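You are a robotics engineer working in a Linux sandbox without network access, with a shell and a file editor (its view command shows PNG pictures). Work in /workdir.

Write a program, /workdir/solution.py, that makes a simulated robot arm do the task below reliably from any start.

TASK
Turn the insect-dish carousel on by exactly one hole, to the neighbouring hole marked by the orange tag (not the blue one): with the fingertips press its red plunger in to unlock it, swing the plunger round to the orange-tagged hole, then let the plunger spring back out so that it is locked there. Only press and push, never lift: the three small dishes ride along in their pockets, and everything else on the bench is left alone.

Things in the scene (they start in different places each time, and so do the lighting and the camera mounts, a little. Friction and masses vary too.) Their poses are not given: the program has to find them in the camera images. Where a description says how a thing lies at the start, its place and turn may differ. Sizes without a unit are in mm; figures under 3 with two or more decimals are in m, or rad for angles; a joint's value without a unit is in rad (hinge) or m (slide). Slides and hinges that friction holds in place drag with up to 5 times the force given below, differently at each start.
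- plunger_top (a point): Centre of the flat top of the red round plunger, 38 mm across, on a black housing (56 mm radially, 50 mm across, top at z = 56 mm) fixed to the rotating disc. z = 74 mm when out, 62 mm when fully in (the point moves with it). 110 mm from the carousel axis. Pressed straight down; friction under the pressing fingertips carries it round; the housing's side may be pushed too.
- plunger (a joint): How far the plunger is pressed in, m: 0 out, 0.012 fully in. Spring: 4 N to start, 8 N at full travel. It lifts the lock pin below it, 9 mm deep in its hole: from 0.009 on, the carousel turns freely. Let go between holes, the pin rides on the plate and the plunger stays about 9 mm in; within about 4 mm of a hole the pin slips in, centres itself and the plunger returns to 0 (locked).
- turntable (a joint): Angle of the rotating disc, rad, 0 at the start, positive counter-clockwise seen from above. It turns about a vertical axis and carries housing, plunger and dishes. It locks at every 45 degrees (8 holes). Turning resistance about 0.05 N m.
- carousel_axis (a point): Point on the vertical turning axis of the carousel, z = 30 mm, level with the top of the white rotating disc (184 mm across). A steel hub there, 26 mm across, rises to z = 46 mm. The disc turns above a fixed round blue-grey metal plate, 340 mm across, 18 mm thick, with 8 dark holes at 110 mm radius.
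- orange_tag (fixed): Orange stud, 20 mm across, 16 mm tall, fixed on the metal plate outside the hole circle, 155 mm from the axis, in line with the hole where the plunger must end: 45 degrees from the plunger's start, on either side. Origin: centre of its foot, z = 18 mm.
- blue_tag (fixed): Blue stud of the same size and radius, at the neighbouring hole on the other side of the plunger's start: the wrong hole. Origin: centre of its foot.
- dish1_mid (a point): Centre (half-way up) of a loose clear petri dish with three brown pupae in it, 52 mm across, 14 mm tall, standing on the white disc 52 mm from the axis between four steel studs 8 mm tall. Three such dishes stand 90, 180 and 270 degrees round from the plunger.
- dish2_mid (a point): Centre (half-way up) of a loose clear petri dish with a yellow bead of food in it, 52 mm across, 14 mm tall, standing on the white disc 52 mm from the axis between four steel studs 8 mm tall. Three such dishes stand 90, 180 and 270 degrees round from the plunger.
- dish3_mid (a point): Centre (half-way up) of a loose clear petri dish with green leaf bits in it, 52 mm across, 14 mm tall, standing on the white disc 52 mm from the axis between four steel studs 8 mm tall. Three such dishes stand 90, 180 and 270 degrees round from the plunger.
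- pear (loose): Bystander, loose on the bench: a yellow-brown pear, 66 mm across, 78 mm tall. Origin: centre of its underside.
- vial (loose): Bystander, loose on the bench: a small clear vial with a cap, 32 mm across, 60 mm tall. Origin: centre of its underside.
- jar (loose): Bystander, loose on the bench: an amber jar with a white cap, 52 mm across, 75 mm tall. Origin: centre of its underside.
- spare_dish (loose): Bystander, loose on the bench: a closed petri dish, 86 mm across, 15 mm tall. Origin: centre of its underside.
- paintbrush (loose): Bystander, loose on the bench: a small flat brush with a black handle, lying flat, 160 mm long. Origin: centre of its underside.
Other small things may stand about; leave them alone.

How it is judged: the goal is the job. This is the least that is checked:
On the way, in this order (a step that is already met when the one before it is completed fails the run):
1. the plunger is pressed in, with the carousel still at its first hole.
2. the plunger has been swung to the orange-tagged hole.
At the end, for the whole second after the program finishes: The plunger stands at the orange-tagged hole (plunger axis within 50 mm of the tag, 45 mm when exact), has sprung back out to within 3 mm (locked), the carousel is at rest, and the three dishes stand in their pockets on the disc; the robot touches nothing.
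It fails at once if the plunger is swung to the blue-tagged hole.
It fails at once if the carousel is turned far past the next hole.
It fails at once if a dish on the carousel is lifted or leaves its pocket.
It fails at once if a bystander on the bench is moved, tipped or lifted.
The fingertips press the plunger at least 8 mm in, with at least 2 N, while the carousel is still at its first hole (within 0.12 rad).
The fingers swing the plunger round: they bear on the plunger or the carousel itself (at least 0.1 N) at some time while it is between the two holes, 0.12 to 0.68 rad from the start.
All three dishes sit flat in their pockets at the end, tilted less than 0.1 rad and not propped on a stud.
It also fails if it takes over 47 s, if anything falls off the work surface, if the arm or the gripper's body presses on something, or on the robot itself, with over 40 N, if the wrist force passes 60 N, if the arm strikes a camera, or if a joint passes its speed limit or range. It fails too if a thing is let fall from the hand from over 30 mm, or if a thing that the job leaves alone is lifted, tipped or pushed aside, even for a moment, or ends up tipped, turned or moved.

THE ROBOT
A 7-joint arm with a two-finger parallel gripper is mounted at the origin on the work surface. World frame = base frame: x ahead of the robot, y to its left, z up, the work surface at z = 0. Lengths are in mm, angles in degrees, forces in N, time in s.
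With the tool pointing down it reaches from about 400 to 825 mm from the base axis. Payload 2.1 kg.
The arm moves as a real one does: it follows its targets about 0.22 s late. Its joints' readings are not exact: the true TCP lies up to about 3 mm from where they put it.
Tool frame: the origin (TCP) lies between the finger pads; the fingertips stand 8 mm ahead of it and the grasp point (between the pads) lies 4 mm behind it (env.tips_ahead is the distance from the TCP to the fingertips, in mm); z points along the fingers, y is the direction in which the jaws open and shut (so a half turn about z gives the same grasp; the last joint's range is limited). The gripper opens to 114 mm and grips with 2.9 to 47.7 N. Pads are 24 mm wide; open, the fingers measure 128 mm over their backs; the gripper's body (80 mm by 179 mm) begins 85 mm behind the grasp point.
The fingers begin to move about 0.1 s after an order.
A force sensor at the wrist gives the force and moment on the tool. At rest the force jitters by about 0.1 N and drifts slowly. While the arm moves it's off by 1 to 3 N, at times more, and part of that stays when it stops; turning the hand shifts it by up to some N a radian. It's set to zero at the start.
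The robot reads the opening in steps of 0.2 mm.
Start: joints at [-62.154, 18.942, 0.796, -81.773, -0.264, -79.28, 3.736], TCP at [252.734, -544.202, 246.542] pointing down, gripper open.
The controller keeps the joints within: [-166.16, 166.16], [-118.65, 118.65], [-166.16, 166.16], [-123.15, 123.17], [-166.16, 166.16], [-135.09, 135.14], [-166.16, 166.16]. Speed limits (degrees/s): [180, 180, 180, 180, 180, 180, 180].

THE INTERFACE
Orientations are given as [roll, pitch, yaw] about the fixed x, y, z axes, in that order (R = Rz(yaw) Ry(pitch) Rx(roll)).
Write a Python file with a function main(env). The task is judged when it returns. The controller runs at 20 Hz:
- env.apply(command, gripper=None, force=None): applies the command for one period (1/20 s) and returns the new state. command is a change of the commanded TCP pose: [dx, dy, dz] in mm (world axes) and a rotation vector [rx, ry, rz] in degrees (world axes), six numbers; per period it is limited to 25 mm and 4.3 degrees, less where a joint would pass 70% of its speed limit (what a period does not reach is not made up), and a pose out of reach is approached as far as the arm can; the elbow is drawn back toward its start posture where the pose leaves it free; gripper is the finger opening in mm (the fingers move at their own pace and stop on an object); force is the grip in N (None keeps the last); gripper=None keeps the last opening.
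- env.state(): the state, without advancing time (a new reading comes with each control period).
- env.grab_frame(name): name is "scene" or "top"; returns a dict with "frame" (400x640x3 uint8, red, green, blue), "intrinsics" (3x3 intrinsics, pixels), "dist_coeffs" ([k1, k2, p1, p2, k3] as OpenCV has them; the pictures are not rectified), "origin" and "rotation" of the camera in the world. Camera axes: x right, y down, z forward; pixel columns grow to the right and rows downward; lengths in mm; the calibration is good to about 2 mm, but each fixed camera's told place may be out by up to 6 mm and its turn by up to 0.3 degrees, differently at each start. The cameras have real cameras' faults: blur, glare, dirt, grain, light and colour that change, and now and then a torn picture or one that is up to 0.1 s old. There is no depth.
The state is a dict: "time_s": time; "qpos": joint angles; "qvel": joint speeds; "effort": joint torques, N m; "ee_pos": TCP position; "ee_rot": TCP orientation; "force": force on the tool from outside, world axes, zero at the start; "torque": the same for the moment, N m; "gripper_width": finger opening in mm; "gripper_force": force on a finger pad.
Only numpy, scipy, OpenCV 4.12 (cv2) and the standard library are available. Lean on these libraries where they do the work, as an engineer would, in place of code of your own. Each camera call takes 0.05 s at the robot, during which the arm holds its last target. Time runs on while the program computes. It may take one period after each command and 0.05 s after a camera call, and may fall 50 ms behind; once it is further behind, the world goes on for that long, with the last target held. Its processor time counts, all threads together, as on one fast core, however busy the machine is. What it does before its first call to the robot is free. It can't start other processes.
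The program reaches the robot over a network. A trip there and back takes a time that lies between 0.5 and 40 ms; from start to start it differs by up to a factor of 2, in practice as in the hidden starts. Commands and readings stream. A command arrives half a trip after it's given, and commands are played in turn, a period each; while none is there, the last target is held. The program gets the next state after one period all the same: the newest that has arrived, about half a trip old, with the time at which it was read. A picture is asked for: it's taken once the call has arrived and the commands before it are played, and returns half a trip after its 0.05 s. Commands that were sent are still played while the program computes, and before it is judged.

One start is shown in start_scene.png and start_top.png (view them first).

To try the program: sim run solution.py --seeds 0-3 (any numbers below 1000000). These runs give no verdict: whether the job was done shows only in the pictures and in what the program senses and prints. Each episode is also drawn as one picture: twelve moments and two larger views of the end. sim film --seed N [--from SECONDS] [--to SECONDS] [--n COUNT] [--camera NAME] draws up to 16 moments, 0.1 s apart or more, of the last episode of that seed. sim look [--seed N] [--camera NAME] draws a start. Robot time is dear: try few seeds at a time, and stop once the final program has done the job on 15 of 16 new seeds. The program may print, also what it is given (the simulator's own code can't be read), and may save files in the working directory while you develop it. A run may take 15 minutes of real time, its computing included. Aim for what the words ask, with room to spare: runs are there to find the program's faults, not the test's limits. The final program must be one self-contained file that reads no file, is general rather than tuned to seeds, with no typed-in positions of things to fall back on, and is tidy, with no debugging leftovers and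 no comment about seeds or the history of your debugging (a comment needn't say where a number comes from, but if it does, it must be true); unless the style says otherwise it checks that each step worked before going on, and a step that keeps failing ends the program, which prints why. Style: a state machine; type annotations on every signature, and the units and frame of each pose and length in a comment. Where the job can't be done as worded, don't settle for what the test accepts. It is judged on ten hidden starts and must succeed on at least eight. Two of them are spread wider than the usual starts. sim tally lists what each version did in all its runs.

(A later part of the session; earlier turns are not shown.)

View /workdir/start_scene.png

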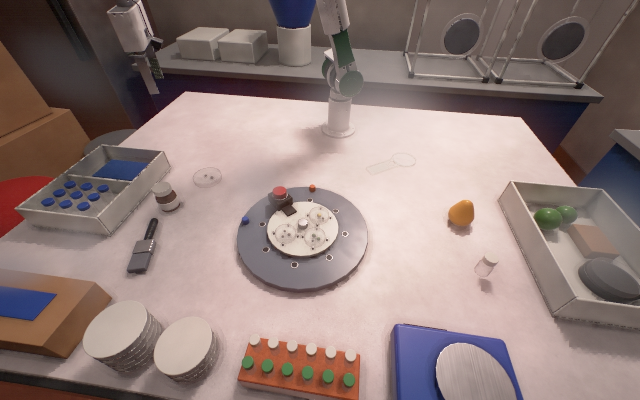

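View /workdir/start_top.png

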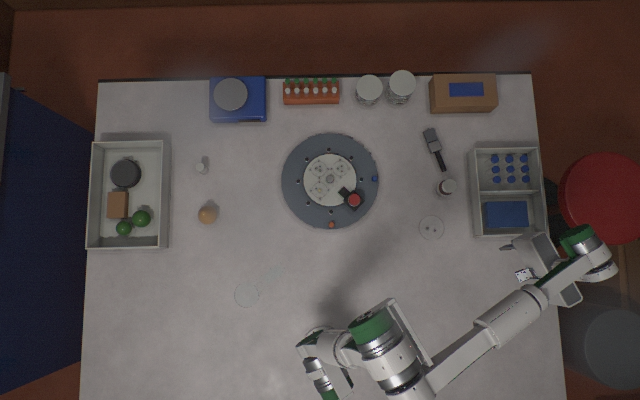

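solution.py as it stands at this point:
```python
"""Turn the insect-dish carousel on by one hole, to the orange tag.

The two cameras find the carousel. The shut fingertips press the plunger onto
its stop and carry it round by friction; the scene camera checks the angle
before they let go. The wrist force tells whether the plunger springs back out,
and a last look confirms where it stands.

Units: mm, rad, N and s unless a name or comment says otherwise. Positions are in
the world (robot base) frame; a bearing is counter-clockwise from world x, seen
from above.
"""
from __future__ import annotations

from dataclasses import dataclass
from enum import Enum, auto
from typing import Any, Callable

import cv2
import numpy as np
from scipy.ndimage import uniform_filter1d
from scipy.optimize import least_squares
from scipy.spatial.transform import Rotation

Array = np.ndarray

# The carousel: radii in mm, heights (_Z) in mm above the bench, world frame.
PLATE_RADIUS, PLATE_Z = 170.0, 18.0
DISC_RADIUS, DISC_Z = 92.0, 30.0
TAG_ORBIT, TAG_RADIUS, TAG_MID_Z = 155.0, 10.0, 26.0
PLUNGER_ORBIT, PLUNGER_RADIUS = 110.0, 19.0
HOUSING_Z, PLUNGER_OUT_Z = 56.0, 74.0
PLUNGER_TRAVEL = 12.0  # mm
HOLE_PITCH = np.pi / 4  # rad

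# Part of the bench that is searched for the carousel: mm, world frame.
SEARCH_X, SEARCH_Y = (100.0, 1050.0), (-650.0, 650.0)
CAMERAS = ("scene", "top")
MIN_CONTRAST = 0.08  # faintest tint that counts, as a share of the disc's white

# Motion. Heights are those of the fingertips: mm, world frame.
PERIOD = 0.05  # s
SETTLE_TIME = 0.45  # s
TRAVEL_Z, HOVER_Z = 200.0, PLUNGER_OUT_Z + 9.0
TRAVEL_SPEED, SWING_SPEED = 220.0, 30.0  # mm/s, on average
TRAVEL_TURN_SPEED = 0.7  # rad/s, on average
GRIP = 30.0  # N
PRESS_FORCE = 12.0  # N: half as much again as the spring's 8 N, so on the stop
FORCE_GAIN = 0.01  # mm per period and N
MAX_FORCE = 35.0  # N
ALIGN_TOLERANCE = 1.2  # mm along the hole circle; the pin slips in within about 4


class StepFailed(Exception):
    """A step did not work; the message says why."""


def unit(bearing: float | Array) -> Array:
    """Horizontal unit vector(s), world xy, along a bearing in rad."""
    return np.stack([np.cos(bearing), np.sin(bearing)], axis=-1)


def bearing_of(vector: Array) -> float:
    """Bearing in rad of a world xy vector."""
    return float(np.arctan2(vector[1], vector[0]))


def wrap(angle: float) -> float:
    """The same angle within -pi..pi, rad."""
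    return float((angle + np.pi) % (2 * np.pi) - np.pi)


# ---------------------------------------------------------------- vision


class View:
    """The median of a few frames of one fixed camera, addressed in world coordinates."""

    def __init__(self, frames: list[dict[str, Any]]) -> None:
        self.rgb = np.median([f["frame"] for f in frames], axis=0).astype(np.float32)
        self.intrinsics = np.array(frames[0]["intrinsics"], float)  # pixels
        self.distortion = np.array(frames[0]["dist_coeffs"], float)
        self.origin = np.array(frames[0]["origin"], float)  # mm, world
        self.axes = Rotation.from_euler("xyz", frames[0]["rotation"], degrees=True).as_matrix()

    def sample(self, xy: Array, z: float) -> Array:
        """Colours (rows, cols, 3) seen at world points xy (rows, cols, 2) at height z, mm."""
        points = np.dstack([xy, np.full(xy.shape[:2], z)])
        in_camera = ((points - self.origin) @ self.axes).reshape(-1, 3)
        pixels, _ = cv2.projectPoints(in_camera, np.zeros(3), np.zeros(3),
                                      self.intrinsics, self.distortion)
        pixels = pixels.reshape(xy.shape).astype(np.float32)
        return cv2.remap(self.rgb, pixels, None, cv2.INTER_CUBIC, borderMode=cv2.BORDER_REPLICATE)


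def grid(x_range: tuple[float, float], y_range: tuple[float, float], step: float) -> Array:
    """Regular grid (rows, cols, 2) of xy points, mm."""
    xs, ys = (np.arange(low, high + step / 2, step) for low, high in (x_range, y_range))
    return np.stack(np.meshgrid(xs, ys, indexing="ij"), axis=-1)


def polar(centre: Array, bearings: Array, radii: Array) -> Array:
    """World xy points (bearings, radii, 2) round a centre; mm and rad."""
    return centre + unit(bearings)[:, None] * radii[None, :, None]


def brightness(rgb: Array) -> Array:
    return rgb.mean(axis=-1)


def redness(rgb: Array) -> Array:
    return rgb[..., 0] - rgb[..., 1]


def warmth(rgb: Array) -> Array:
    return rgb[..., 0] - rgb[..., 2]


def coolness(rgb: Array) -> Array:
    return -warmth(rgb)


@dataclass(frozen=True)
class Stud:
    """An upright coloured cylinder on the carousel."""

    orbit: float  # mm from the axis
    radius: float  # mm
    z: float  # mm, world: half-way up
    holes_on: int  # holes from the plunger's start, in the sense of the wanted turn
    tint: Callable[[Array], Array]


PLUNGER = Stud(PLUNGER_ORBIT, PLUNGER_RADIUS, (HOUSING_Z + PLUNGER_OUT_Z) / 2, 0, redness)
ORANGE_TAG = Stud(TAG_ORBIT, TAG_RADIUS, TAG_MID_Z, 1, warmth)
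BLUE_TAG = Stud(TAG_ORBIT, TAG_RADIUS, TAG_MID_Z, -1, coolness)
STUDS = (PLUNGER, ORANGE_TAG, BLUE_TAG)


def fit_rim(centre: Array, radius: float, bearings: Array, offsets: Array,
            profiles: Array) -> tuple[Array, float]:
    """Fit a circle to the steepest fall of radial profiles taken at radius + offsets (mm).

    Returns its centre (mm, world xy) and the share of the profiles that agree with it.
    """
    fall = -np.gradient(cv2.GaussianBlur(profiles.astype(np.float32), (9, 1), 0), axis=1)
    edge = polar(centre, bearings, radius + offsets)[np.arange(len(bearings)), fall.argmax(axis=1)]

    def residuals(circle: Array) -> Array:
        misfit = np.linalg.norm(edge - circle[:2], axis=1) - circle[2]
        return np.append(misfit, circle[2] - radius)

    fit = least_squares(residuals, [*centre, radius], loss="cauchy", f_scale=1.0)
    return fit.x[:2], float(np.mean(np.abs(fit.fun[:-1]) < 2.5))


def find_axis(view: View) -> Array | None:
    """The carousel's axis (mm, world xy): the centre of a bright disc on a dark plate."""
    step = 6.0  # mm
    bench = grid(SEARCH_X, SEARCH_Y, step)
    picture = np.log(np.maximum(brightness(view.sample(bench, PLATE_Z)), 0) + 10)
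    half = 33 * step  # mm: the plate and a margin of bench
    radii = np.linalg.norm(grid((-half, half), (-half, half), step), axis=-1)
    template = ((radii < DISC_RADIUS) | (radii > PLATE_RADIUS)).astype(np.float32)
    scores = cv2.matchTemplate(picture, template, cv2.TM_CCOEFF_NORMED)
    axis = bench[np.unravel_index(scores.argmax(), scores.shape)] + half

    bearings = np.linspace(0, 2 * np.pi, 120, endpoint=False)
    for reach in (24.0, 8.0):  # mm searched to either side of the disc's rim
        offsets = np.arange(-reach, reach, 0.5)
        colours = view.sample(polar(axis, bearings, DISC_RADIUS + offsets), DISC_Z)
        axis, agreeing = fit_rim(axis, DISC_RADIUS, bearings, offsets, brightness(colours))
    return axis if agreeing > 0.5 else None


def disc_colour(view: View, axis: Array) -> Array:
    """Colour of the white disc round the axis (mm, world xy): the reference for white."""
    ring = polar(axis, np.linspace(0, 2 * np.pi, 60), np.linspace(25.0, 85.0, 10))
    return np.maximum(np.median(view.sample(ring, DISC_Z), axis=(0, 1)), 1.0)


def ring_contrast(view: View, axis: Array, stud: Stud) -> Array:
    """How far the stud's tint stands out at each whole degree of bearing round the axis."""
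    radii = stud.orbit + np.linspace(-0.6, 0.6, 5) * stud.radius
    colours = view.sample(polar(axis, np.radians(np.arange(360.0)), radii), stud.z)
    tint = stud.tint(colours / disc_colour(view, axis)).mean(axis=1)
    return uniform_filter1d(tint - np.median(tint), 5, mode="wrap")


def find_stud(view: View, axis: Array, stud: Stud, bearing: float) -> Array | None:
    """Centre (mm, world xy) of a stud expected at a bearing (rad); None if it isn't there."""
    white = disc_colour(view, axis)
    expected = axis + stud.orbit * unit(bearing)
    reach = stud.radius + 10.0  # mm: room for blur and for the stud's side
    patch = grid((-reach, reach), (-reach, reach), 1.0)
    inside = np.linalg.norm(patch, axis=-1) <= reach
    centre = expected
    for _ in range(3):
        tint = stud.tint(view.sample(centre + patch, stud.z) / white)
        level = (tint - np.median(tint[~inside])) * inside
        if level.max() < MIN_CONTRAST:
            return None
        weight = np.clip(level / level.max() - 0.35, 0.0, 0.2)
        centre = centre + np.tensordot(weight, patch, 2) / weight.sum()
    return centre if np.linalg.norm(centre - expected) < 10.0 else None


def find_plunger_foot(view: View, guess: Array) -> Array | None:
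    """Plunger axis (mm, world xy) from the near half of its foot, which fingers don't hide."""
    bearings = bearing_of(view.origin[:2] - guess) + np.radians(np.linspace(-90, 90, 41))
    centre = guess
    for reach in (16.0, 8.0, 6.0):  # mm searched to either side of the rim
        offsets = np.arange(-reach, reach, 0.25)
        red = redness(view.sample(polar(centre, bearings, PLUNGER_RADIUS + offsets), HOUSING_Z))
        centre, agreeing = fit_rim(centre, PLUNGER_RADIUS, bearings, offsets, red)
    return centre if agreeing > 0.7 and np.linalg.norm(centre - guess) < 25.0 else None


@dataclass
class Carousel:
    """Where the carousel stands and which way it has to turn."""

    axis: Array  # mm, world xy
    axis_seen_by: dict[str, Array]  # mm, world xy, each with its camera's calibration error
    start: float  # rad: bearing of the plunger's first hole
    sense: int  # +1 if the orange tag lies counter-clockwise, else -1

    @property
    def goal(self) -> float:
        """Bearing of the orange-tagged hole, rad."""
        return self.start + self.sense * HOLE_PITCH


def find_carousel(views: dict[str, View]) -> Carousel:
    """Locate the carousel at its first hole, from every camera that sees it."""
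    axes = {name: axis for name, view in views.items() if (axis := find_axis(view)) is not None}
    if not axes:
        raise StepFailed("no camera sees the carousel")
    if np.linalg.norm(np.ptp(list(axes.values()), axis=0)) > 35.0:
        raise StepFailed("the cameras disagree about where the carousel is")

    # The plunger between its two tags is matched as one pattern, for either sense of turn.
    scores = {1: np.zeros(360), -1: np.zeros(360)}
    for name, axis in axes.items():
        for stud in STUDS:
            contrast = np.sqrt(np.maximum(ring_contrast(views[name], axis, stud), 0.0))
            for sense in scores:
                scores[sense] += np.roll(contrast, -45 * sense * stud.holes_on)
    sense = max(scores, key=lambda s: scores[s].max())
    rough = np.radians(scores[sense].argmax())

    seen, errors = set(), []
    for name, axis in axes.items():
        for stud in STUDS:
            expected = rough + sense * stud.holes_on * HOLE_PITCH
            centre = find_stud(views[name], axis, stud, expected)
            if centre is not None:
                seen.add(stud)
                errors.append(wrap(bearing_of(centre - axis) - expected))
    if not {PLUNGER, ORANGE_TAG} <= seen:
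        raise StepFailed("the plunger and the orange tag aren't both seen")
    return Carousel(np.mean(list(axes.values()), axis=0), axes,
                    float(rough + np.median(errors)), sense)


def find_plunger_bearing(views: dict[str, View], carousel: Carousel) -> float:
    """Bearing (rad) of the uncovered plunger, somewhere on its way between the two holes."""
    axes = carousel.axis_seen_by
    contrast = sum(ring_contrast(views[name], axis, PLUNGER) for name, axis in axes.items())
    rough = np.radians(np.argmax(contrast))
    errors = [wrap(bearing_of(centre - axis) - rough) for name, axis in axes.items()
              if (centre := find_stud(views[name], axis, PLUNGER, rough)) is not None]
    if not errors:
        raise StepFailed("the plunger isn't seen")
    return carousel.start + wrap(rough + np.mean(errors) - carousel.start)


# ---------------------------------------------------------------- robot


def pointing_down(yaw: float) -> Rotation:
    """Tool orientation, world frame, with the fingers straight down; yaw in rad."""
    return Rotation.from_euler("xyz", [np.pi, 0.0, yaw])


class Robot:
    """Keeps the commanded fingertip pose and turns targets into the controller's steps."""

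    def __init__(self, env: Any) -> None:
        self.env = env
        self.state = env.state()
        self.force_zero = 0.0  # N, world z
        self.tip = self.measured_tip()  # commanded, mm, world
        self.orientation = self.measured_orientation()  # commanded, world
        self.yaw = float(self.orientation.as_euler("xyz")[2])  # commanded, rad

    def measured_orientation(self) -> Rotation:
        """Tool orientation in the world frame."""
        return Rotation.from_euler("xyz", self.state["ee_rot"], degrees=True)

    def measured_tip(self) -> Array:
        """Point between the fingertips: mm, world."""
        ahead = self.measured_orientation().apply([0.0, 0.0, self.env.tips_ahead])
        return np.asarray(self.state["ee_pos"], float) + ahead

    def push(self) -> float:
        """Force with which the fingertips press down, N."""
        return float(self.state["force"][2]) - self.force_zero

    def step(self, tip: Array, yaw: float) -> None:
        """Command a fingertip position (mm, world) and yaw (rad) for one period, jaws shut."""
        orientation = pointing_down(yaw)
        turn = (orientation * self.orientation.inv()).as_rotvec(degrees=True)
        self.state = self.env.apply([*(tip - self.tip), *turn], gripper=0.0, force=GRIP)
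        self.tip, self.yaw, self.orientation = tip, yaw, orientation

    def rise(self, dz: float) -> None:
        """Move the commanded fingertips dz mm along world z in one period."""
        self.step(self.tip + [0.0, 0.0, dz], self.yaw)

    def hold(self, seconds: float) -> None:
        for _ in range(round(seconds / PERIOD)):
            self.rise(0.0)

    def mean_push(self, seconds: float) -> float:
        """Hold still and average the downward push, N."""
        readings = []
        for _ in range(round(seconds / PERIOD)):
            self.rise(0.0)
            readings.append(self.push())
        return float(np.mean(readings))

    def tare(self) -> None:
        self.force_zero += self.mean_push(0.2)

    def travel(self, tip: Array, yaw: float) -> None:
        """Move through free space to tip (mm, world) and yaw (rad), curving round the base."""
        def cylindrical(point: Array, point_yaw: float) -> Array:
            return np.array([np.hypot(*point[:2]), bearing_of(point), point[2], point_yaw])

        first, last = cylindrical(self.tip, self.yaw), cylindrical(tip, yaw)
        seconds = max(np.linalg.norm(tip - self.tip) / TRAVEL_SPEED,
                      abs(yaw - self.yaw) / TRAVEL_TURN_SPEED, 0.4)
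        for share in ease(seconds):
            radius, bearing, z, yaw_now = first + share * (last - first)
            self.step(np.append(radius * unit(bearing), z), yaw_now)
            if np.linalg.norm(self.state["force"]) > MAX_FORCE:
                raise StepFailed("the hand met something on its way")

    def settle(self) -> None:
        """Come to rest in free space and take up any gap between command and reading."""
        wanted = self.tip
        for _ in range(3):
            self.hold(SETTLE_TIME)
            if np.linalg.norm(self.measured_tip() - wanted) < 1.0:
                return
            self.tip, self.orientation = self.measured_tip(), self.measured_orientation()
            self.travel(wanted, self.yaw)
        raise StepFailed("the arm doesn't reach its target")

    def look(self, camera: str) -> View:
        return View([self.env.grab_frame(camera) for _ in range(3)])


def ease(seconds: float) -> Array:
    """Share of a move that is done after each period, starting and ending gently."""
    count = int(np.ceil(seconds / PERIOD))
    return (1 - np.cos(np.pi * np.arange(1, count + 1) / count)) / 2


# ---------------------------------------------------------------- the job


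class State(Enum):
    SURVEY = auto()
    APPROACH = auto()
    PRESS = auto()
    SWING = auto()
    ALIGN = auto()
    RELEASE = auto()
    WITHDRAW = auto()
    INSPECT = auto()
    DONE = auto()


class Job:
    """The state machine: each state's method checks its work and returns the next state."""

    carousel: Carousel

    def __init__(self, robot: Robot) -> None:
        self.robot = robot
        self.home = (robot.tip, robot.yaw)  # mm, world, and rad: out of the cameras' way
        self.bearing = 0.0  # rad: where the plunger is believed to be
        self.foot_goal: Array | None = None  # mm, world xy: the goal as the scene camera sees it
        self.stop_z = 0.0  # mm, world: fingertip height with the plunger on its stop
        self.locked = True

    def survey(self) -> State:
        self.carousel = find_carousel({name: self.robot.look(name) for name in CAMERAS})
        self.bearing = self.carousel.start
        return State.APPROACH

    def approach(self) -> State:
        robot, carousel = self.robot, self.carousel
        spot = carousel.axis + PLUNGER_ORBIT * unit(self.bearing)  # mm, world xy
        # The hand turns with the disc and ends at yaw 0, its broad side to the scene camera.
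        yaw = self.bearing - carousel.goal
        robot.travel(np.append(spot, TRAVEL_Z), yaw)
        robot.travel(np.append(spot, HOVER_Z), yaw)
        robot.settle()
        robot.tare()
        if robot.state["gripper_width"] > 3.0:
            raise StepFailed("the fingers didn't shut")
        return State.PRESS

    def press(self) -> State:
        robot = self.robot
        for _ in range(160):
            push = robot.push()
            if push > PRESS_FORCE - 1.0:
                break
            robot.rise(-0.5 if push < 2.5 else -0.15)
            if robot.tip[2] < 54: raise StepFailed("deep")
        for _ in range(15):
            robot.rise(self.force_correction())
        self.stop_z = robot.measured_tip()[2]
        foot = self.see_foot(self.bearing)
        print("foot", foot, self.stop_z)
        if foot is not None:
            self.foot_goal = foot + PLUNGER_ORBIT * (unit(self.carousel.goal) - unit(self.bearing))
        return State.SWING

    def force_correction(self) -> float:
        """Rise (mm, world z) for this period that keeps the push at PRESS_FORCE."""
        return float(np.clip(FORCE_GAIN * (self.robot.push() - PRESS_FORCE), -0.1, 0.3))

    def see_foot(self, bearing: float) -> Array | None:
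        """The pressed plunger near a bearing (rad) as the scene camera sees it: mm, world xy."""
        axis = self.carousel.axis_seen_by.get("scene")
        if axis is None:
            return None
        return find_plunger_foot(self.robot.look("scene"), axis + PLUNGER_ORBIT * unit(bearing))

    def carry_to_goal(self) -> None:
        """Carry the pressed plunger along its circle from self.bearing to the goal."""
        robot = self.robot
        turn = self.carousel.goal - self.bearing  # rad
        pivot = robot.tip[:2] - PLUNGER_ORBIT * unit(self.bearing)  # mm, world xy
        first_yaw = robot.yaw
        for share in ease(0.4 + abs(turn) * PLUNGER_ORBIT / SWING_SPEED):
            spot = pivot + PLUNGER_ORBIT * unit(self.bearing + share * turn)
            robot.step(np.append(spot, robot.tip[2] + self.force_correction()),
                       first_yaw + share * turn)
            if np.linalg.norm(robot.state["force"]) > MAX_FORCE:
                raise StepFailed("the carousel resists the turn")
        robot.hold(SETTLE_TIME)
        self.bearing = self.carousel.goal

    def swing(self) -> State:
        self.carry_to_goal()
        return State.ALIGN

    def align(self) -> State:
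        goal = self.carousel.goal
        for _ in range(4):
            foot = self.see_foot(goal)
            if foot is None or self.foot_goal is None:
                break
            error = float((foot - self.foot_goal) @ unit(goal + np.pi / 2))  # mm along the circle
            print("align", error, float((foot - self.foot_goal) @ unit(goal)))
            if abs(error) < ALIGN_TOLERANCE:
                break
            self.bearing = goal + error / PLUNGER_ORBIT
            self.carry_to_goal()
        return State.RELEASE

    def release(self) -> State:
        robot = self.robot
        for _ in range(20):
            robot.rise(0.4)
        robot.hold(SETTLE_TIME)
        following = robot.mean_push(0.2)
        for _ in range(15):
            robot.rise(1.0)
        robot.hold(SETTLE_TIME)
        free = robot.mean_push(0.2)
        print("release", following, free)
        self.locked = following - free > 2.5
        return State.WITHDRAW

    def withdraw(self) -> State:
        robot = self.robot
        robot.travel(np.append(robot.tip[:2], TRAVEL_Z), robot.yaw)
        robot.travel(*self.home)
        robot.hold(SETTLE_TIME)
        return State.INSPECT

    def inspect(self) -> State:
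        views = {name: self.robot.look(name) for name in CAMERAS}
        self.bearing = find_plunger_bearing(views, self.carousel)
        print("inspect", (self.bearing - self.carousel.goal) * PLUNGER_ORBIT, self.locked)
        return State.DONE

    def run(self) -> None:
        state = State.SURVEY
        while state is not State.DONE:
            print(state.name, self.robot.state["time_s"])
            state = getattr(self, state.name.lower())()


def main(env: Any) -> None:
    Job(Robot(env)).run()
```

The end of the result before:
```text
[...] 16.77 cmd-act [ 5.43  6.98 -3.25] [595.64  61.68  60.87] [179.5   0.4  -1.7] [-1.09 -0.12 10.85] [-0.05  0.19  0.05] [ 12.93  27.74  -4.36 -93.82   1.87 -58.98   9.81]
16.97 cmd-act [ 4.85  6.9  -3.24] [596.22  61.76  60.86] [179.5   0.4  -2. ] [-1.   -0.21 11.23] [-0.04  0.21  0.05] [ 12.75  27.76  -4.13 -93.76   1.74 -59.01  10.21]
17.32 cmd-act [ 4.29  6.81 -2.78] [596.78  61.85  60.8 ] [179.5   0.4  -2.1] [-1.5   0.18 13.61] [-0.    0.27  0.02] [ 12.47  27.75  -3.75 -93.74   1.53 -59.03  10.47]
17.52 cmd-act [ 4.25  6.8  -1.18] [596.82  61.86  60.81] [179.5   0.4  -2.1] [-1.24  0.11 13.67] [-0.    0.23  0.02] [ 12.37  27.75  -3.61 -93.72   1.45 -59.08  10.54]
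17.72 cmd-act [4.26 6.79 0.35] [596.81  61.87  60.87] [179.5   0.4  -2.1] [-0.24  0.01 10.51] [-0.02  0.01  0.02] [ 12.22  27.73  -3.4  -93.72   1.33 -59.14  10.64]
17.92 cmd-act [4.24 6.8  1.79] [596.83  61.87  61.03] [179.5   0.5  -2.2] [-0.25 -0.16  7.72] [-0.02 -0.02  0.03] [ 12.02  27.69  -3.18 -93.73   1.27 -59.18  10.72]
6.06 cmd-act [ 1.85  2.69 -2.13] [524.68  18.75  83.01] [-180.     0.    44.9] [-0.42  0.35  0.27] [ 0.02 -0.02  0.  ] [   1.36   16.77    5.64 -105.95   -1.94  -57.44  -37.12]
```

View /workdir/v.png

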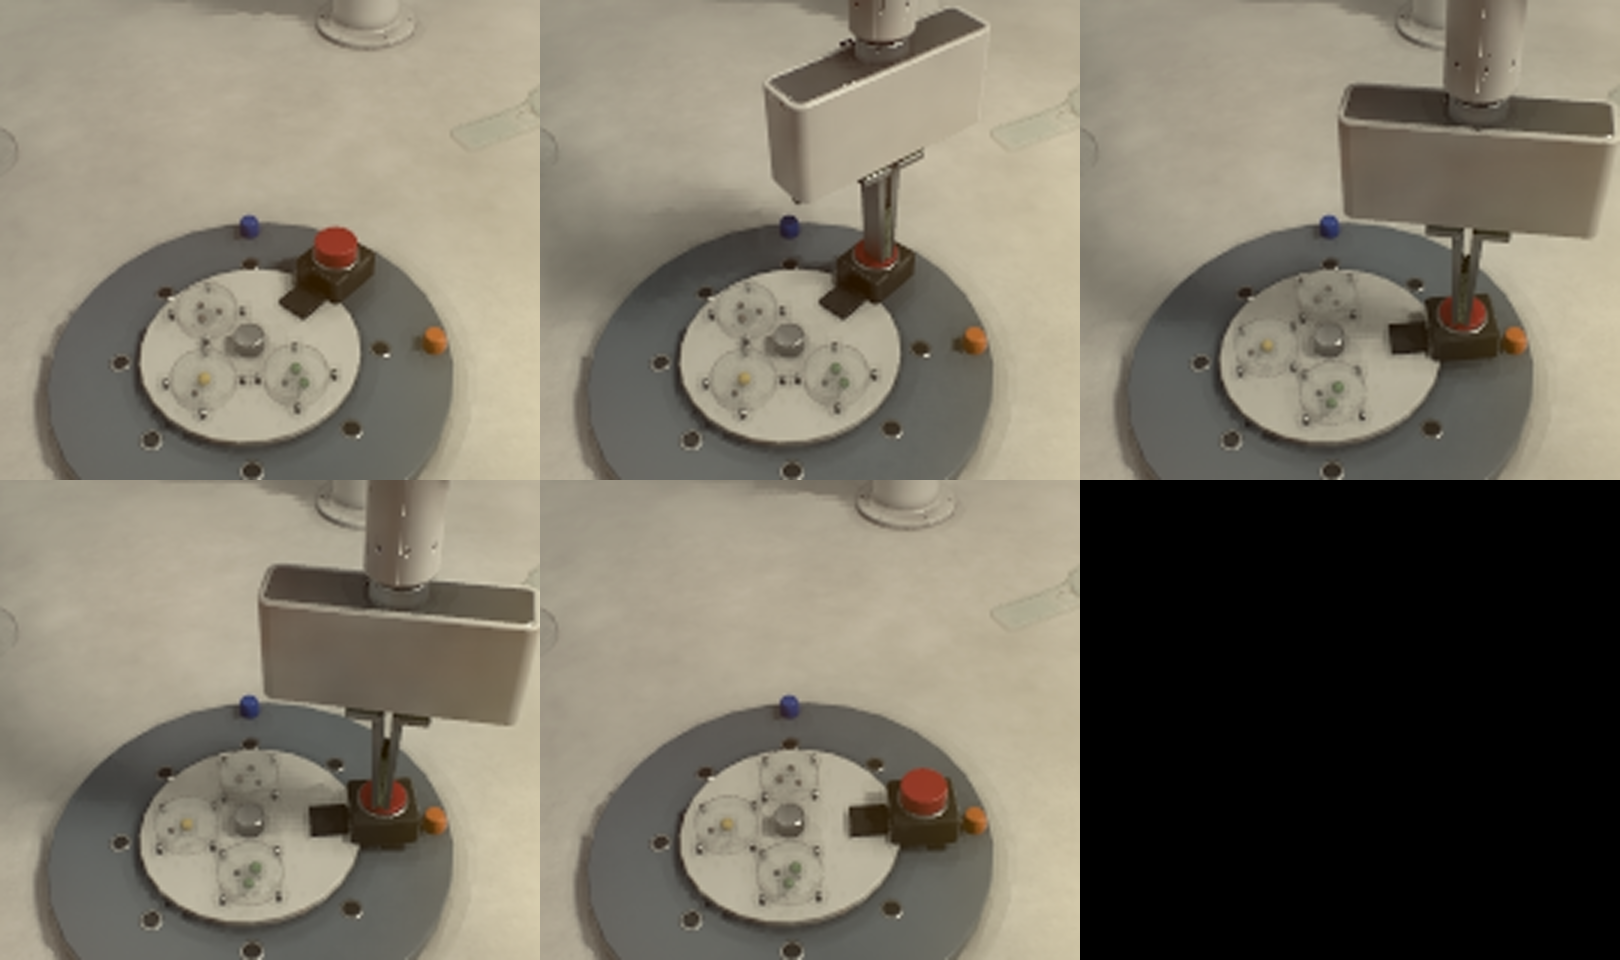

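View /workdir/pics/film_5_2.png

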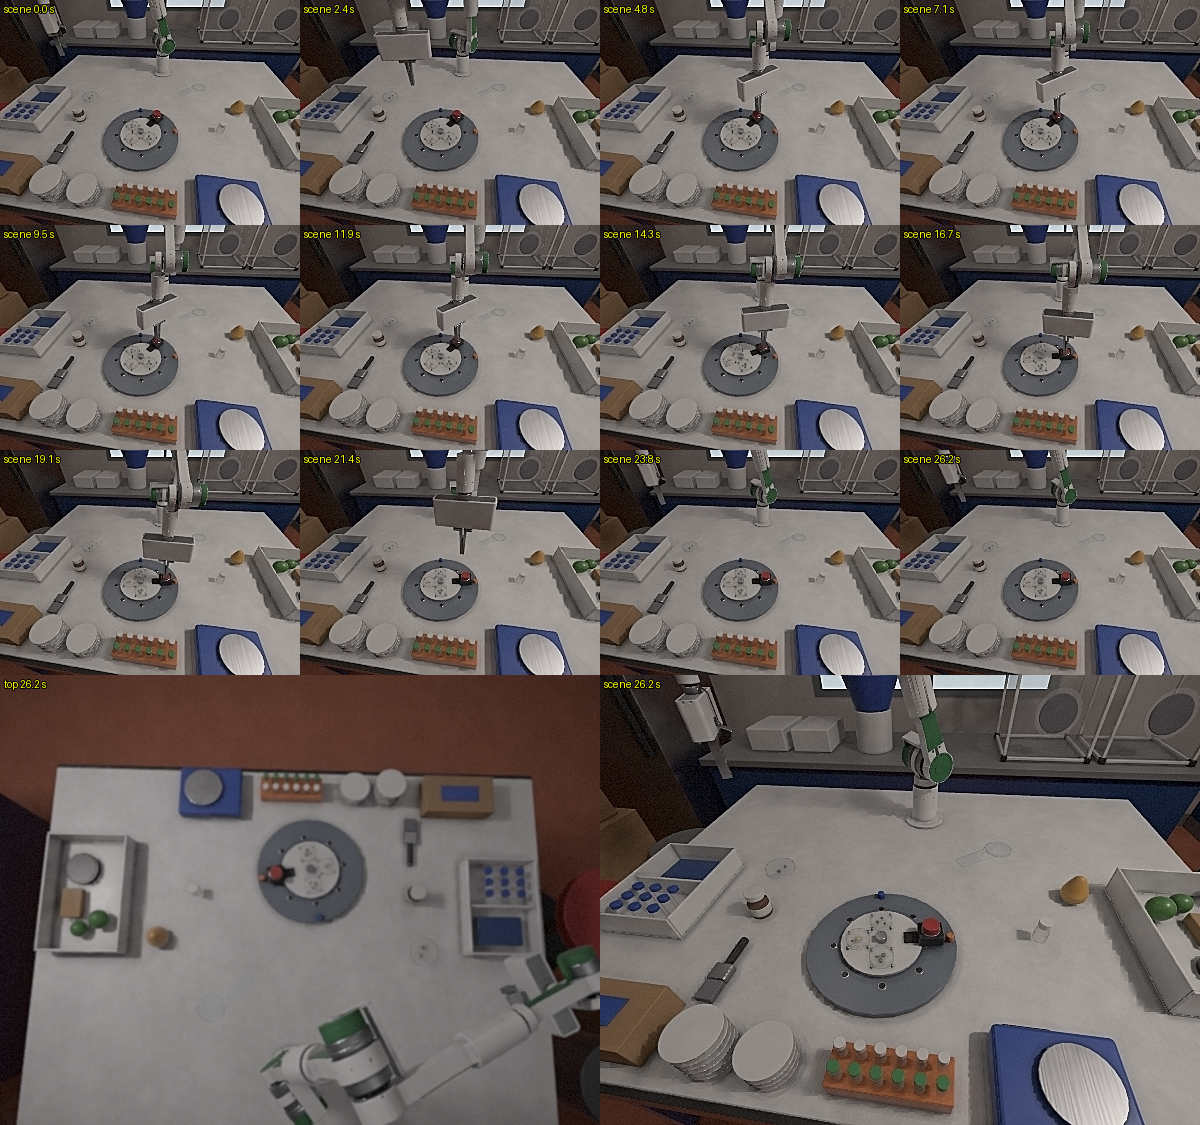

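```bash
cd /workdir; python3 - <<'E'
src=open('solution.py').read()
a=src.index('# Motion. Heights'); b=src.index('class StepFailed')
src=src[:a]+'''# Motion. Heights are those of the fingertips: mm, world frame.
PERIOD = 0.05  # s
SETTLE_TIME = 0.45  # s
TRAVEL_Z, HOVER_Z = 200.0, PLUNGER_OUT_Z + 9.0
TRAVEL_SPEED, LIFT_SPEED = 280.0, 150.0  # mm/s, on average
TRAVEL_TURN_SPEED = 0.9  # rad/s, on average
SEEK_SPEED, PRESS_SPEED, RELEASE_SPEED = 10.0, 4.5, 10.0  # mm/s
SWING_SPEED, CREEP_SPEED = 32.0, 4.0  # mm/s along the hole circle
SWING_ACCELERATION = 60.0  # mm/s^2
SWING_GAIN = 1.5  # 1/s: speed per mm still to go
HEIGHT_TOLERANCE = 5.0  # mm: the arm's readings may be out by 3
ALIGN_TOLERANCE = 1.5  # mm along the hole circle; the pin slips in within about 4
MAX_LAG = 30.0  # mm by which the fingertips may trail their command in the swing

# Forces, N. The spring gives 4 to 8, so a firmer push means the plunger is on its stop.
GRIP = 30.0
TOUCH_FORCE, STOP_FORCE = 2.5, 11.0
HOLD_FORCES = (12.0, 18.0)
FORCE_GAIN = 0.012  # mm per period and N
MAX_TRAVEL_FORCE, MAX_SWING_FORCE = 15.0, 32.0

MAX_FAILURES = 3
LAST_ATTEMPT_TIME = 28.0  # s: an attempt begun later would run over the time allowed


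'''+src[b:]
a=src.index('def find_plunger_bearing')
src=src[:a]+'''def find_plunger_bearing(views: dict[str, View], carousel: Carousel) -> float:
    """Bearing (rad) of the uncovered plunger, wherever it now stands."""
    axes = carousel.axis_seen_by
    contrast = sum(ring_contrast(views[name], axis, PLUNGER) for name, axis in axes.items())
    rough = np.radians(np.argmax(contrast))
    errors = [wrap(bearing_of(centre - axis) - rough) for name, axis in axes.items()
              if (centre := find_stud(views[name], axis, PLUNGER, rough)) is not None]
    if not errors:
        raise StepFailed("the plunger isn't seen")
    return carousel.start + wrap(rough + np.mean(errors) - carousel.start)


# ---------------------------------------------------------------- robot


def pointing_down(yaw: float) -> Rotation:
    """Tool orientation, world frame, with the fingers straight down; yaw in rad."""
    return Rotation.from_euler("xyz", [np.pi, 0.0, yaw])


def ease(seconds: float) -> Array:
    """Share of a move that is done after each period, starting and ending gently."""
    count = int(np.ceil(max(seconds, 0.3) / PERIOD))
    return (1 - np.cos(np.pi * np.arange(1, count + 1) / count)) / 2


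class Robot:
    """Keeps the commanded fingertip pose and turns targets into the controller's steps."""

    tip: Array  # commanded point between the fingertips: mm, world
    orientation: Rotation  # commanded tool orientation, world
    yaw: float  # commanded, rad about world z

    def __init__(self, env: Any) -> None:
        self.env = env
        self.state = env.state()
        self.force_zero = np.zeros(3)  # N, world axes
        self.anchor()

    def anchor(self) -> None:
        """Take the measured pose for the commanded one; right when at rest and unloaded."""
        self.tip, self.orientation = self.measured_tip(), self.measured_orientation()
        self.yaw = float(self.orientation.as_euler("xyz")[2])

    def measured_orientation(self) -> Rotation:
        """Tool orientation in the world frame."""
        return Rotation.from_euler("xyz", self.state["ee_rot"], degrees=True)

    def measured_tip(self) -> Array:
        """Point between the fingertips: mm, world."""
        ahead = self.measured_orientation().apply([0.0, 0.0, self.env.tips_ahead])
        return np.asarray(self.state["ee_pos"], float) + ahead

    def force(self) -> Array:
        """Force on the hand: N, world axes, so z is how hard the fingertips press down."""
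        return np.asarray(self.state["force"], float) - self.force_zero

    def step(self, tip: Array, yaw: float) -> None:
        """Command a fingertip position (mm, world) and yaw (rad) for one period, jaws shut."""
        orientation = pointing_down(yaw)
        turn = (orientation * self.orientation.inv()).as_rotvec(degrees=True)
        self.state = self.env.apply([*(tip - self.tip), *turn], gripper=0.0, force=GRIP)
        self.tip, self.yaw, self.orientation = tip, yaw, orientation

    def rise(self, dz: float) -> None:
        """Move the commanded fingertips dz mm along world z in one period."""
        self.step(self.tip + [0.0, 0.0, dz], self.yaw)

    def lift_to(self, z: float, speed: float) -> None:
        """Move straight up to height z (mm, world) at an average speed in mm/s."""
        first = self.tip[2]
        for share in ease(abs(z - first) / speed):
            self.rise(first + share * (z - first) - self.tip[2])

    def hold(self, seconds: float) -> Array:
        """Keep the command for a time and return the mean force (N, world axes)."""
        forces = []
        for _ in range(round(seconds / PERIOD)):
            self.rise(0.0)
            forces.append(self.force())
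        return np.mean(forces, axis=0)

    def resting_force(self) -> Array:
        """Force (N, world axes) once the arm has come to rest."""
        self.hold(SETTLE_TIME)
        return self.hold(0.2)

    def travel(self, tip: Array, yaw: float, speed: float) -> None:
        """Move through free space to tip (mm, world) and yaw (rad), curving round the base."""
        def cylindrical(point: Array, point_yaw: float) -> Array:
            return np.array([np.hypot(*point[:2]), bearing_of(point), point[2], point_yaw])

        first, last = cylindrical(self.tip, self.yaw), cylindrical(tip, yaw)
        seconds = max(np.linalg.norm(tip - self.tip) / speed,
                      abs(yaw - self.yaw) / TRAVEL_TURN_SPEED)
        for share in ease(seconds):
            radius, bearing, z, yaw_now = first + share * (last - first)
            self.step(np.append(radius * unit(bearing), z), yaw_now)
            if np.linalg.norm(self.force()) > MAX_TRAVEL_FORCE:
                raise StepFailed("the hand met something on its way")

    def settle(self) -> None:
        """Come to rest in free space, zero the force and take up any gap to the target."""
        tip, yaw = self.tip, self.yaw
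        for _ in range(3):
            self.force_zero = self.force_zero + self.resting_force()
            if np.linalg.norm(self.measured_tip() - tip) < 2.0:
                return
            self.anchor()
            self.travel(tip, yaw, LIFT_SPEED)
        raise StepFailed("the arm doesn't reach its target")

    def look(self, camera: str) -> View:
        return View([self.env.grab_frame(camera) for _ in range(3)])


# ---------------------------------------------------------------- the job


class State(Enum):
    SURVEY = auto()
    APPROACH = auto()
    PRESS = auto()
    SWING = auto()
    ALIGN = auto()
    RELEASE = auto()
    WITHDRAW = auto()
    INSPECT = auto()
    DONE = auto()
    GAVE_UP = auto()


class Job:
    """The state machine: each state's method checks its work and returns the next state."""

    carousel: Carousel
    home: tuple[Array, float]  # fingertips (mm, world) and yaw (rad), out of the cameras' way
    bearing: float  # rad: where the plunger is believed to be
    foot_goal: Array | None  # mm, world xy: the plunger's goal as the scene camera sees it
    stop_z: float  # mm, world: measured fingertip height with the plunger on its stop

    def __init__(self, robot: Robot) -> None:
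        self.robot = robot
        self.locked = True  # whether the plunger is known to be out

    def survey(self) -> State:
        """Find the carousel and the way to turn it, while the fingers shut."""
        robot = self.robot
        robot.hold(1.0)
        robot.anchor()
        self.home = (robot.tip, robot.yaw)
        views = {name: robot.look(name) for name in CAMERAS}
        carousel = self.carousel = find_carousel(views)
        self.bearing = carousel.start
        # Measuring from where this camera sees the start cancels its calibration error.
        foot = self.see_foot(views["scene"], carousel.start)
        chord = PLUNGER_ORBIT * (unit(carousel.goal) - unit(carousel.start))  # mm, world xy
        self.foot_goal = None if foot is None else foot + chord
        return State.APPROACH

    def approach(self) -> State:
        """Bring the shut fingertips to just above the plunger."""
        robot = self.robot
        spot = self.carousel.axis + PLUNGER_ORBIT * unit(self.bearing)  # mm, world xy
        # The hand turns with the disc and ends at yaw 0, its broad side to the scene camera.
        yaw = self.bearing - self.carousel.goal
        robot.travel(np.append(spot, TRAVEL_Z), yaw, TRAVEL_SPEED)
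        robot.travel(np.append(spot, HOVER_Z), yaw, LIFT_SPEED)
        robot.settle()
        if robot.state["gripper_width"] > 3.0:
            raise StepFailed("the fingers didn't shut")
        return State.PRESS

    def press(self) -> State:
        """Press the plunger onto its stop, which lifts the pin clear of the plate."""
        robot = self.robot
        was_locked, self.locked = self.locked, False
        touch_z = self.descend_until(TOUCH_FORCE, SEEK_SPEED)
        self.descend_until(STOP_FORCE, PRESS_SPEED)
        self.keep_pressing(SETTLE_TIME)
        self.stop_z = float(robot.measured_tip()[2])
        if abs(self.stop_z - PLUNGER_IN_Z) > HEIGHT_TOLERANCE:
            raise StepFailed(f"the fingertips stopped at a height of {self.stop_z:.1f} mm")
        if was_locked and touch_z - self.stop_z < UNLOCK_TRAVEL:
            raise StepFailed(f"the plunger went in only {touch_z - self.stop_z:.1f} mm")
        return State.SWING

    def swing(self) -> State:
        """Carry the plunger to where the orange-tagged hole is believed to be."""
        self.carry_to_goal()
        return State.ALIGN

    def align(self) -> State:
        """Correct the angle by the scene camera; without its help, the release will tell."""
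        goal = self.carousel.goal
        for _ in range(4):
            foot = self.see_foot(self.robot.look("scene"), goal)
            if foot is None or self.foot_goal is None:
                print("ALIGN: the scene camera can't make out the plunger; going by the arm")
                return State.RELEASE
            error = float((foot - self.foot_goal) @ unit(goal + np.pi / 2))  # mm along the circle
            if abs(error) < ALIGN_TOLERANCE:
                return State.RELEASE
            self.bearing = goal + error / PLUNGER_ORBIT
            self.carry_to_goal()
        raise StepFailed("the plunger doesn't line up with the hole")

    def release(self) -> State:
        """Let the plunger out. Only over a hole does it follow the fingertips beyond 3 mm."""
        robot = self.robot
        robot.lift_to(self.stop_z + UNLOCK_TRAVEL, RELEASE_SPEED)
        following = robot.resting_force()[2]
        robot.lift_to(self.stop_z + 2 * PLUNGER_TRAVEL, 3 * RELEASE_SPEED)
        self.locked = following - robot.resting_force()[2] > TOUCH_FORCE
        if not self.locked:
            raise StepFailed("the plunger didn't spring back out")
        return State.WITHDRAW

    def withdraw(self) -> State:
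        """Go straight up, then aside so that both cameras see the carousel."""
        self.robot.lift_to(max(TRAVEL_Z, self.robot.tip[2]), LIFT_SPEED)
        self.robot.travel(*self.home, TRAVEL_SPEED)
        self.robot.hold(SETTLE_TIME)
        return State.INSPECT

    def inspect(self) -> State:
        """Finish if the plunger is locked at the orange tag, or start again from where it is."""
        views = {name: self.robot.look(name) for name in CAMERAS}
        self.bearing = find_plunger_bearing(views, self.carousel)
        off = self.bearing - self.carousel.goal  # rad
        if self.locked and abs(off) < HOLE_PITCH / 4:
            return State.DONE
        print(f"INSPECT: not locked at the orange tag, {np.degrees(off):.1f} degrees off")
        if abs(off) > 1.25 * HOLE_PITCH or self.robot.state["time_s"] > LAST_ATTEMPT_TIME:
            print("Giving up: the plunger is too far off, or no time is left for another attempt.")
            return State.GAVE_UP
        return State.APPROACH

    def see_foot(self, view: View, bearing: float) -> Array | None:
        """The plunger near a bearing (rad) as the scene camera sees it: mm, world xy."""
        axis = self.carousel.axis_seen_by.get("scene")
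        if axis is None:
            return None
        return find_plunger_foot(view, axis + PLUNGER_ORBIT * unit(bearing))

    def descend_until(self, push: float, speed: float) -> float:
        """Go down at speed (mm/s) until pressing with push (N); the height then: mm, world."""
        robot = self.robot
        while robot.force()[2] < push:
            if robot.tip[2] < PLUNGER_IN_Z - 2 * HEIGHT_TOLERANCE:
                raise StepFailed("the fingertips don't meet the plunger")
            robot.rise(-speed * PERIOD)
        return float(robot.measured_tip()[2])

    def pressing_height(self) -> float:
        """Next height to command (mm, world) so that the push stays within HOLD_FORCES."""
        push = self.robot.force()[2]
        return float(self.robot.tip[2] + FORCE_GAIN * (push - np.clip(push, *HOLD_FORCES)))

    def keep_pressing(self, seconds: float) -> None:
        for _ in range(round(seconds / PERIOD)):
            self.robot.rise(self.pressing_height() - self.robot.tip[2])

    def carry_to_goal(self) -> None:
        """Carry the pressed plunger along its circle from self.bearing to the goal.

        The wrist gives by some mm under the drag, so the measured fingertips decide when
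        to stop, and the command is then drawn back to them to take the load off.
        """
        robot, goal = self.robot, self.carousel.goal
        pivot = robot.measured_tip()[:2] - PLUNGER_ORBIT * unit(self.bearing)  # mm, world xy
        way = np.sign(goal - self.bearing)
        commanded, speed = self.bearing, 0.0  # rad; mm/s
        while True:
            tip = robot.measured_tip()
            to_go = way * wrap(goal - bearing_of(tip[:2] - pivot)) * PLUNGER_ORBIT  # mm
            if to_go < 0.5:
                break
            lag = to_go - way * (goal - commanded) * PLUNGER_ORBIT  # mm
            if lag > MAX_LAG or np.linalg.norm(robot.force()) > MAX_SWING_FORCE:
                raise StepFailed("the carousel resists the turn")
            if abs(tip[2] - self.stop_z) > 2.5:
                raise StepFailed("the fingertips no longer hold the plunger in")
            speed = min(np.clip(SWING_GAIN * to_go, CREEP_SPEED, SWING_SPEED),
                        speed + SWING_ACCELERATION * PERIOD)
            turn = way * speed * PERIOD / PLUNGER_ORBIT  # rad
            commanded += turn
            spot = pivot + PLUNGER_ORBIT * unit(commanded)
            robot.step(np.append(spot, self.pressing_height()), robot.yaw + turn)
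        robot.step(np.append(tip[:2], robot.tip[2]), robot.yaw)
        self.keep_pressing(SETTLE_TIME)
        self.bearing = goal

    def run(self) -> None:
        """Step through the states. A failed look is repeated; a failed move backs off first."""
        handlers = {
            State.SURVEY: self.survey, State.APPROACH: self.approach, State.PRESS: self.press,
            State.SWING: self.swing, State.ALIGN: self.align, State.RELEASE: self.release,
            State.WITHDRAW: self.withdraw, State.INSPECT: self.inspect,
        }
        state, failures = State.SURVEY, 0
        while state in handlers:
            try:
                state = handlers[state]()
            except StepFailed as failure:
                failures += 1
                print(f"{state.name} failed: {failure}")
                if failures >= MAX_FAILURES or state is State.WITHDRAW:
                    print("Giving up: no safe way to go on.")
                    self.robot.lift_to(max(TRAVEL_Z, self.robot.tip[2]), LIFT_SPEED)
                    state = State.GAVE_UP
                elif state not in (State.SURVEY, State.INSPECT):
                    state = State.WITHDRAW
        if state is State.DONE:
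            print("Done: the plunger is locked at the orange-tagged hole.")


def main(env: Any) -> None:
    Job(Robot(env)).run()
'''
src=src.replace('''HOUSING_Z, PLUNGER_OUT_Z = 56.0, 74.0
PLUNGER_TRAVEL = 12.0  # mm
''','''HOUSING_Z, PLUNGER_IN_Z, PLUNGER_OUT_Z = 56.0, 62.0, 74.0
PLUNGER_TRAVEL, UNLOCK_TRAVEL = PLUNGER_OUT_Z - PLUNGER_IN_Z, 9.0  # mm
''')
src=src.replace('''    return uniform_filter1d(tint - np.median(tint), 5, mode="wrap")''','''    return np.sqrt(np.maximum(uniform_filter1d(tint - np.median(tint), 5, mode="wrap"), 0.0))''').replace('''contrast = np.sqrt(np.maximum(ring_contrast(views[name], axis, stud), 0.0))''','contrast = ring_contrast(views[name], axis, stud)').replace('''    """How far the stud's tint stands out at each whole degree of bearing round the axis."""''','''    """How far the stud's tint stands out at each whole degree of bearing round the axis.

    The square root keeps one vivid patch from outvoting several faint ones that agree.
    """''')
open('solution.py','w').write(src)
E
cat > mkdbg.sh <<'E'
cat solution.py > dbg.py
cat >> dbg.py <<'X'

_main = main
def _wrap(name):
    f = getattr(Job, name)
    def g(s, *a):
        t = s.robot.state['time_s']; r = f(s, *a)
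        st = s.robot.state
        ex = ''
        if name == 'survey': ex = f"axes {[v.round(1).tolist() for v in s.carousel.axis_seen_by.values()]} start {np.degrees(s.carousel.start):.1f} sense {s.carousel.sense}"
        if name == 'see_foot':
            fg = getattr(s, 'foot_goal', None)
            if r is None: ex = 'NONE'
            elif fg is not None: ex = f"tan {(r-fg)@unit(s.carousel.goal+np.pi/2)*s.carousel.sense:.2f} rad {(r-fg)@unit(s.carousel.goal):.2f}"
            else: return r
        if name == 'descend_until': ex = f'{r:.1f}'
        if name == 'inspect': ex = f'off {(s.bearing-s.carousel.goal)*110:.1f}'
        print(f"{name} {t:.1f}-{st['time_s']:.1f} tip {s.robot.measured_tip().round(1)} F {s.robot.force().round(1)} {ex}")
        return r
    setattr(Job, name, g)
for n in 'survey approach descend_until press carry_to_goal see_foot release inspect'.split(): _wrap(n)
def main(env):
    import pickle, os, uuid
    log, frames = [], []
    class W:
        tips_ahead = env.tips_ahead
        def state(s): return env.state()
        def apply(s, c, **k):
            r = env.apply(c, **k); log.append((list(c), dict(r))); return r
        def grab_frame(s, n):
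            f = env.grab_frame(n); frames.append((n, env.state()['time_s'], f)); return f
    try: _main(W())
    finally:
        p = f"data/run_{uuid.uuid4().hex[:4]}.pkl"
        print(p); pickle.dump((log, frames), open(p, 'wb'))
X
[ -f inject.py ] && cat inject.py >> dbg.py
E
sh mkdbg.sh; sim run dbg.py --seeds 31,21,11 || sim run --help
```

```text
seed 31: ran (23.68 s, 0.17 s of it while the program computed)
  peaks (forces smoothed over 0.04 s; joint_speed as a share of its limit): {'wrist_N': 17.08, 'joint_speed': 0.19}
  printed:
    survey 0.0-1.0 tip [ 252.8 -544.2  238.6] F [-0.1 -0.1 -0. ] axes [[616.2, -193.7], [626.8, -189.2]] start 163.7 sense 1
    approach 1.0-4.6 tip [ 514.9 -160.3   82.5] F [-0.   0.1 -0. ] 
    descend_until 4.6-5.9 tip [ 516.6 -160.7   73.2] F [0.  0.4 4. ] 73.2
    descend_until 5.9-8.5 tip [ 516.6 -160.7   61. ] F [-1.1  1.4 11.1] 61.0
    press 4.6-9.0 tip [ 516.6 -160.7   61. ] F [-1.5  1.5 14.7] 
    carry_to_goal 9.0-13.2 tip [ 525.9 -244.6   60.9] F [-1.7  1.3 14.9] 
    see_foot 13.2-13.2 tip [ 525.9 -244.6   60.9] F [-1.7  1.3 14.9] tan 2.17 rad 0.15
    carry_to_goal 13.2-16.1 tip [ 524.9 -243.2   60.8] F [-2.4  1.6 15.6] 
    see_foot 16.1-16.1 tip [ 524.9 -243.2   60.8] F [-2.4  1.6 15.6] tan 0.20 rad 0.75
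    release 16.1-19.3 tip [ 524.8 -243.1   84.8] F [-0.7 -0.2  0.1] 
    inspect 22.0-22.0 tip [ 253.7 -544.6  237.5] F [-0.2 -0.1 -0.3] off 0.1
    Done: the plunger is locked at the orange-tagged hole.
    data/run_9c9d.pkl
seed 21: ran (26.17 s, 0.16 s of it while the program computed)
  peaks (forces smoothed over 0.04 s; joint_speed as a share of its limit): {'wrist_N': 16.74, 'joint_speed': 0.2}
  printed:
    survey 0.0-1.0 tip [ 252.8 -544.2  238.6] F [ 0.3 -0.1  0. ] axes [[605.0, -24.8], [614.4, -17.4]] start 143.1 sense -1
    approach 1.0-7.1 tip [521.6  45.   82.9] F [ 0. -0. -0.] 
    descend_until 7.1-8.4 tip [522.6  45.2  73.3] F [0.1 0.  2.8] 73.3
    descend_until 8.4-11.1 tip [522.5  45.2  61.1] F [-0.   0.5 11.3] 61.1
    press 7.1-11.5 tip [522.5  45.2  61. ] F [ 0.1  0.7 14.7] 
    carry_to_goal 11.5-15.8 tip [595.8  86.5  60.8] F [ 0.2  0.7 15.5] 
    see_foot 15.8-15.8 tip [595.8  86.5  60.8] F [ 0.2  0.7 15.5] tan -2.74 rad 1.26
    carry_to_goal 15.8-17.5 tip [598.8  86.8  60.8] F [-0.1  0.7 16.1] 
    see_foot 17.5-17.5 tip [598.8  86.8  60.8] F [-0.1  0.7 16.1] tan 0.31 rad 1.05
    release 17.5-20.7 tip [597.9  86.7  84.9] F [ 0.4 -0.1 -0.1] 
    inspect 24.5-24.5 tip [ 254.1 -544.9  239.5] F [ 0.5  0.3 -0. ] off 2.0
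    Done: the plunger is locked at the orange-tagged hole.
    data/run_9cee.pkl
seed 11: ran (42.29 s, 0.17 s of it while the program computed)
  peaks (forces smoothed over 0.04 s; joint_speed as a share of its limit): {'wrist_N': 18.8, 'joint_speed': 0.23}
  printed:
    survey 0.0-1.0 tip [ 252.8 -544.2  238.6] F [-0.  -0.3  0.2] axes [[574.9, -48.6], [569.4, -46.5]] start 108.2 sense 1
    approach 1.0-5.3 tip [536.2  56.7  82.1] F [ 0.1 -0.2  0.1] 
    descend_until 5.3-6.5 tip [537.9  57.   73.2] F [-0.1  0.3  3.3] 73.2
    descend_until 6.5-9.2 tip [537.9  57.   61. ] F [-1.4 -0.2 11.6] 61.0
    press 5.3-9.7 tip [537.9  57.   61. ] F [-2.3  0.2 14.2] 
    carry_to_goal 9.7-13.9 tip [4.774e+02 1.000e-01 6.110e+01] F [-3.8  0.7 17.8] 
    see_foot 13.9-13.9 tip [4.774e+02 1.000e-01 6.110e+01] F [-3.8  0.7 17.8] tan -9.54 rad -12.26
    carry_to_goal 13.9-16.1 tip [473.8  -8.9  61.1] F [-3.6  1.  18.3] 
    see_foot 16.1-16.1 tip [473.8  -8.9  61.1] F [-3.6  1.  18.3] tan 1.07 rad -11.10
    RELEASE failed: the plunger didn't spring back out
    INSPECT: not locked at the orange tag, 3.1 degrees off
    inspect 22.6-22.6 tip [ 253.9 -544.7  237.7] F [-0.1  0.  -0.1] off 6.0
    approach 22.6-26.5 tip [470.4  -3.5  82.6] F [0.  0.1 0.1] 
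    descend_until 26.5-28.6 tip [471.4  -3.4  64.6] F [-0.3  0.6  4.1] 64.6
    descend_until 28.6-29.5 tip [471.3  -3.4  61.2] F [-0.4  0.6 12.5] 61.2
    press 26.5-29.9 tip [471.3  -3.4  61.1] F [-1.1  0.8 16.7] 
    carry_to_goal 29.9-31.9 tip [473.8   2.1  61.1] F [-1.8  1.1 18.3] 
    see_foot 31.9-31.9 tip [473.8   2.1  61.1] F [-1.8  1.1 18.3] tan -5.39 rad -10.93
    carry_to_goal 31.9-34.1 tip [471.7  -2.7  61.1] F [-1.   0.4 16.2] 
    see_foot 34.1-34.1 tip [471.7  -2.7  61.1] F [-1.   0.4 16.2] tan 0.62 rad -10.42
    RELEASE failed: the plunger didn't spring back out
    INSPECT: not locked at the orange tag, 2.8 degrees off
    Giving up: the plunger is too far off, or no time is left for another attempt.
    inspect 40.6-40.6 tip [ 253.9 -544.7  237.6] F [-0.2 -0.1  0. ] off 5.3
    data/run_0fb0.pkl
seed 11 drawn, picture: /workdir/pics/film_8_11.png
seed 21 drawn, picture: /workdir/pics/film_8_21.png
seed 31 drawn, picture: /workdir/pics/film_8_31.png
3 run
```

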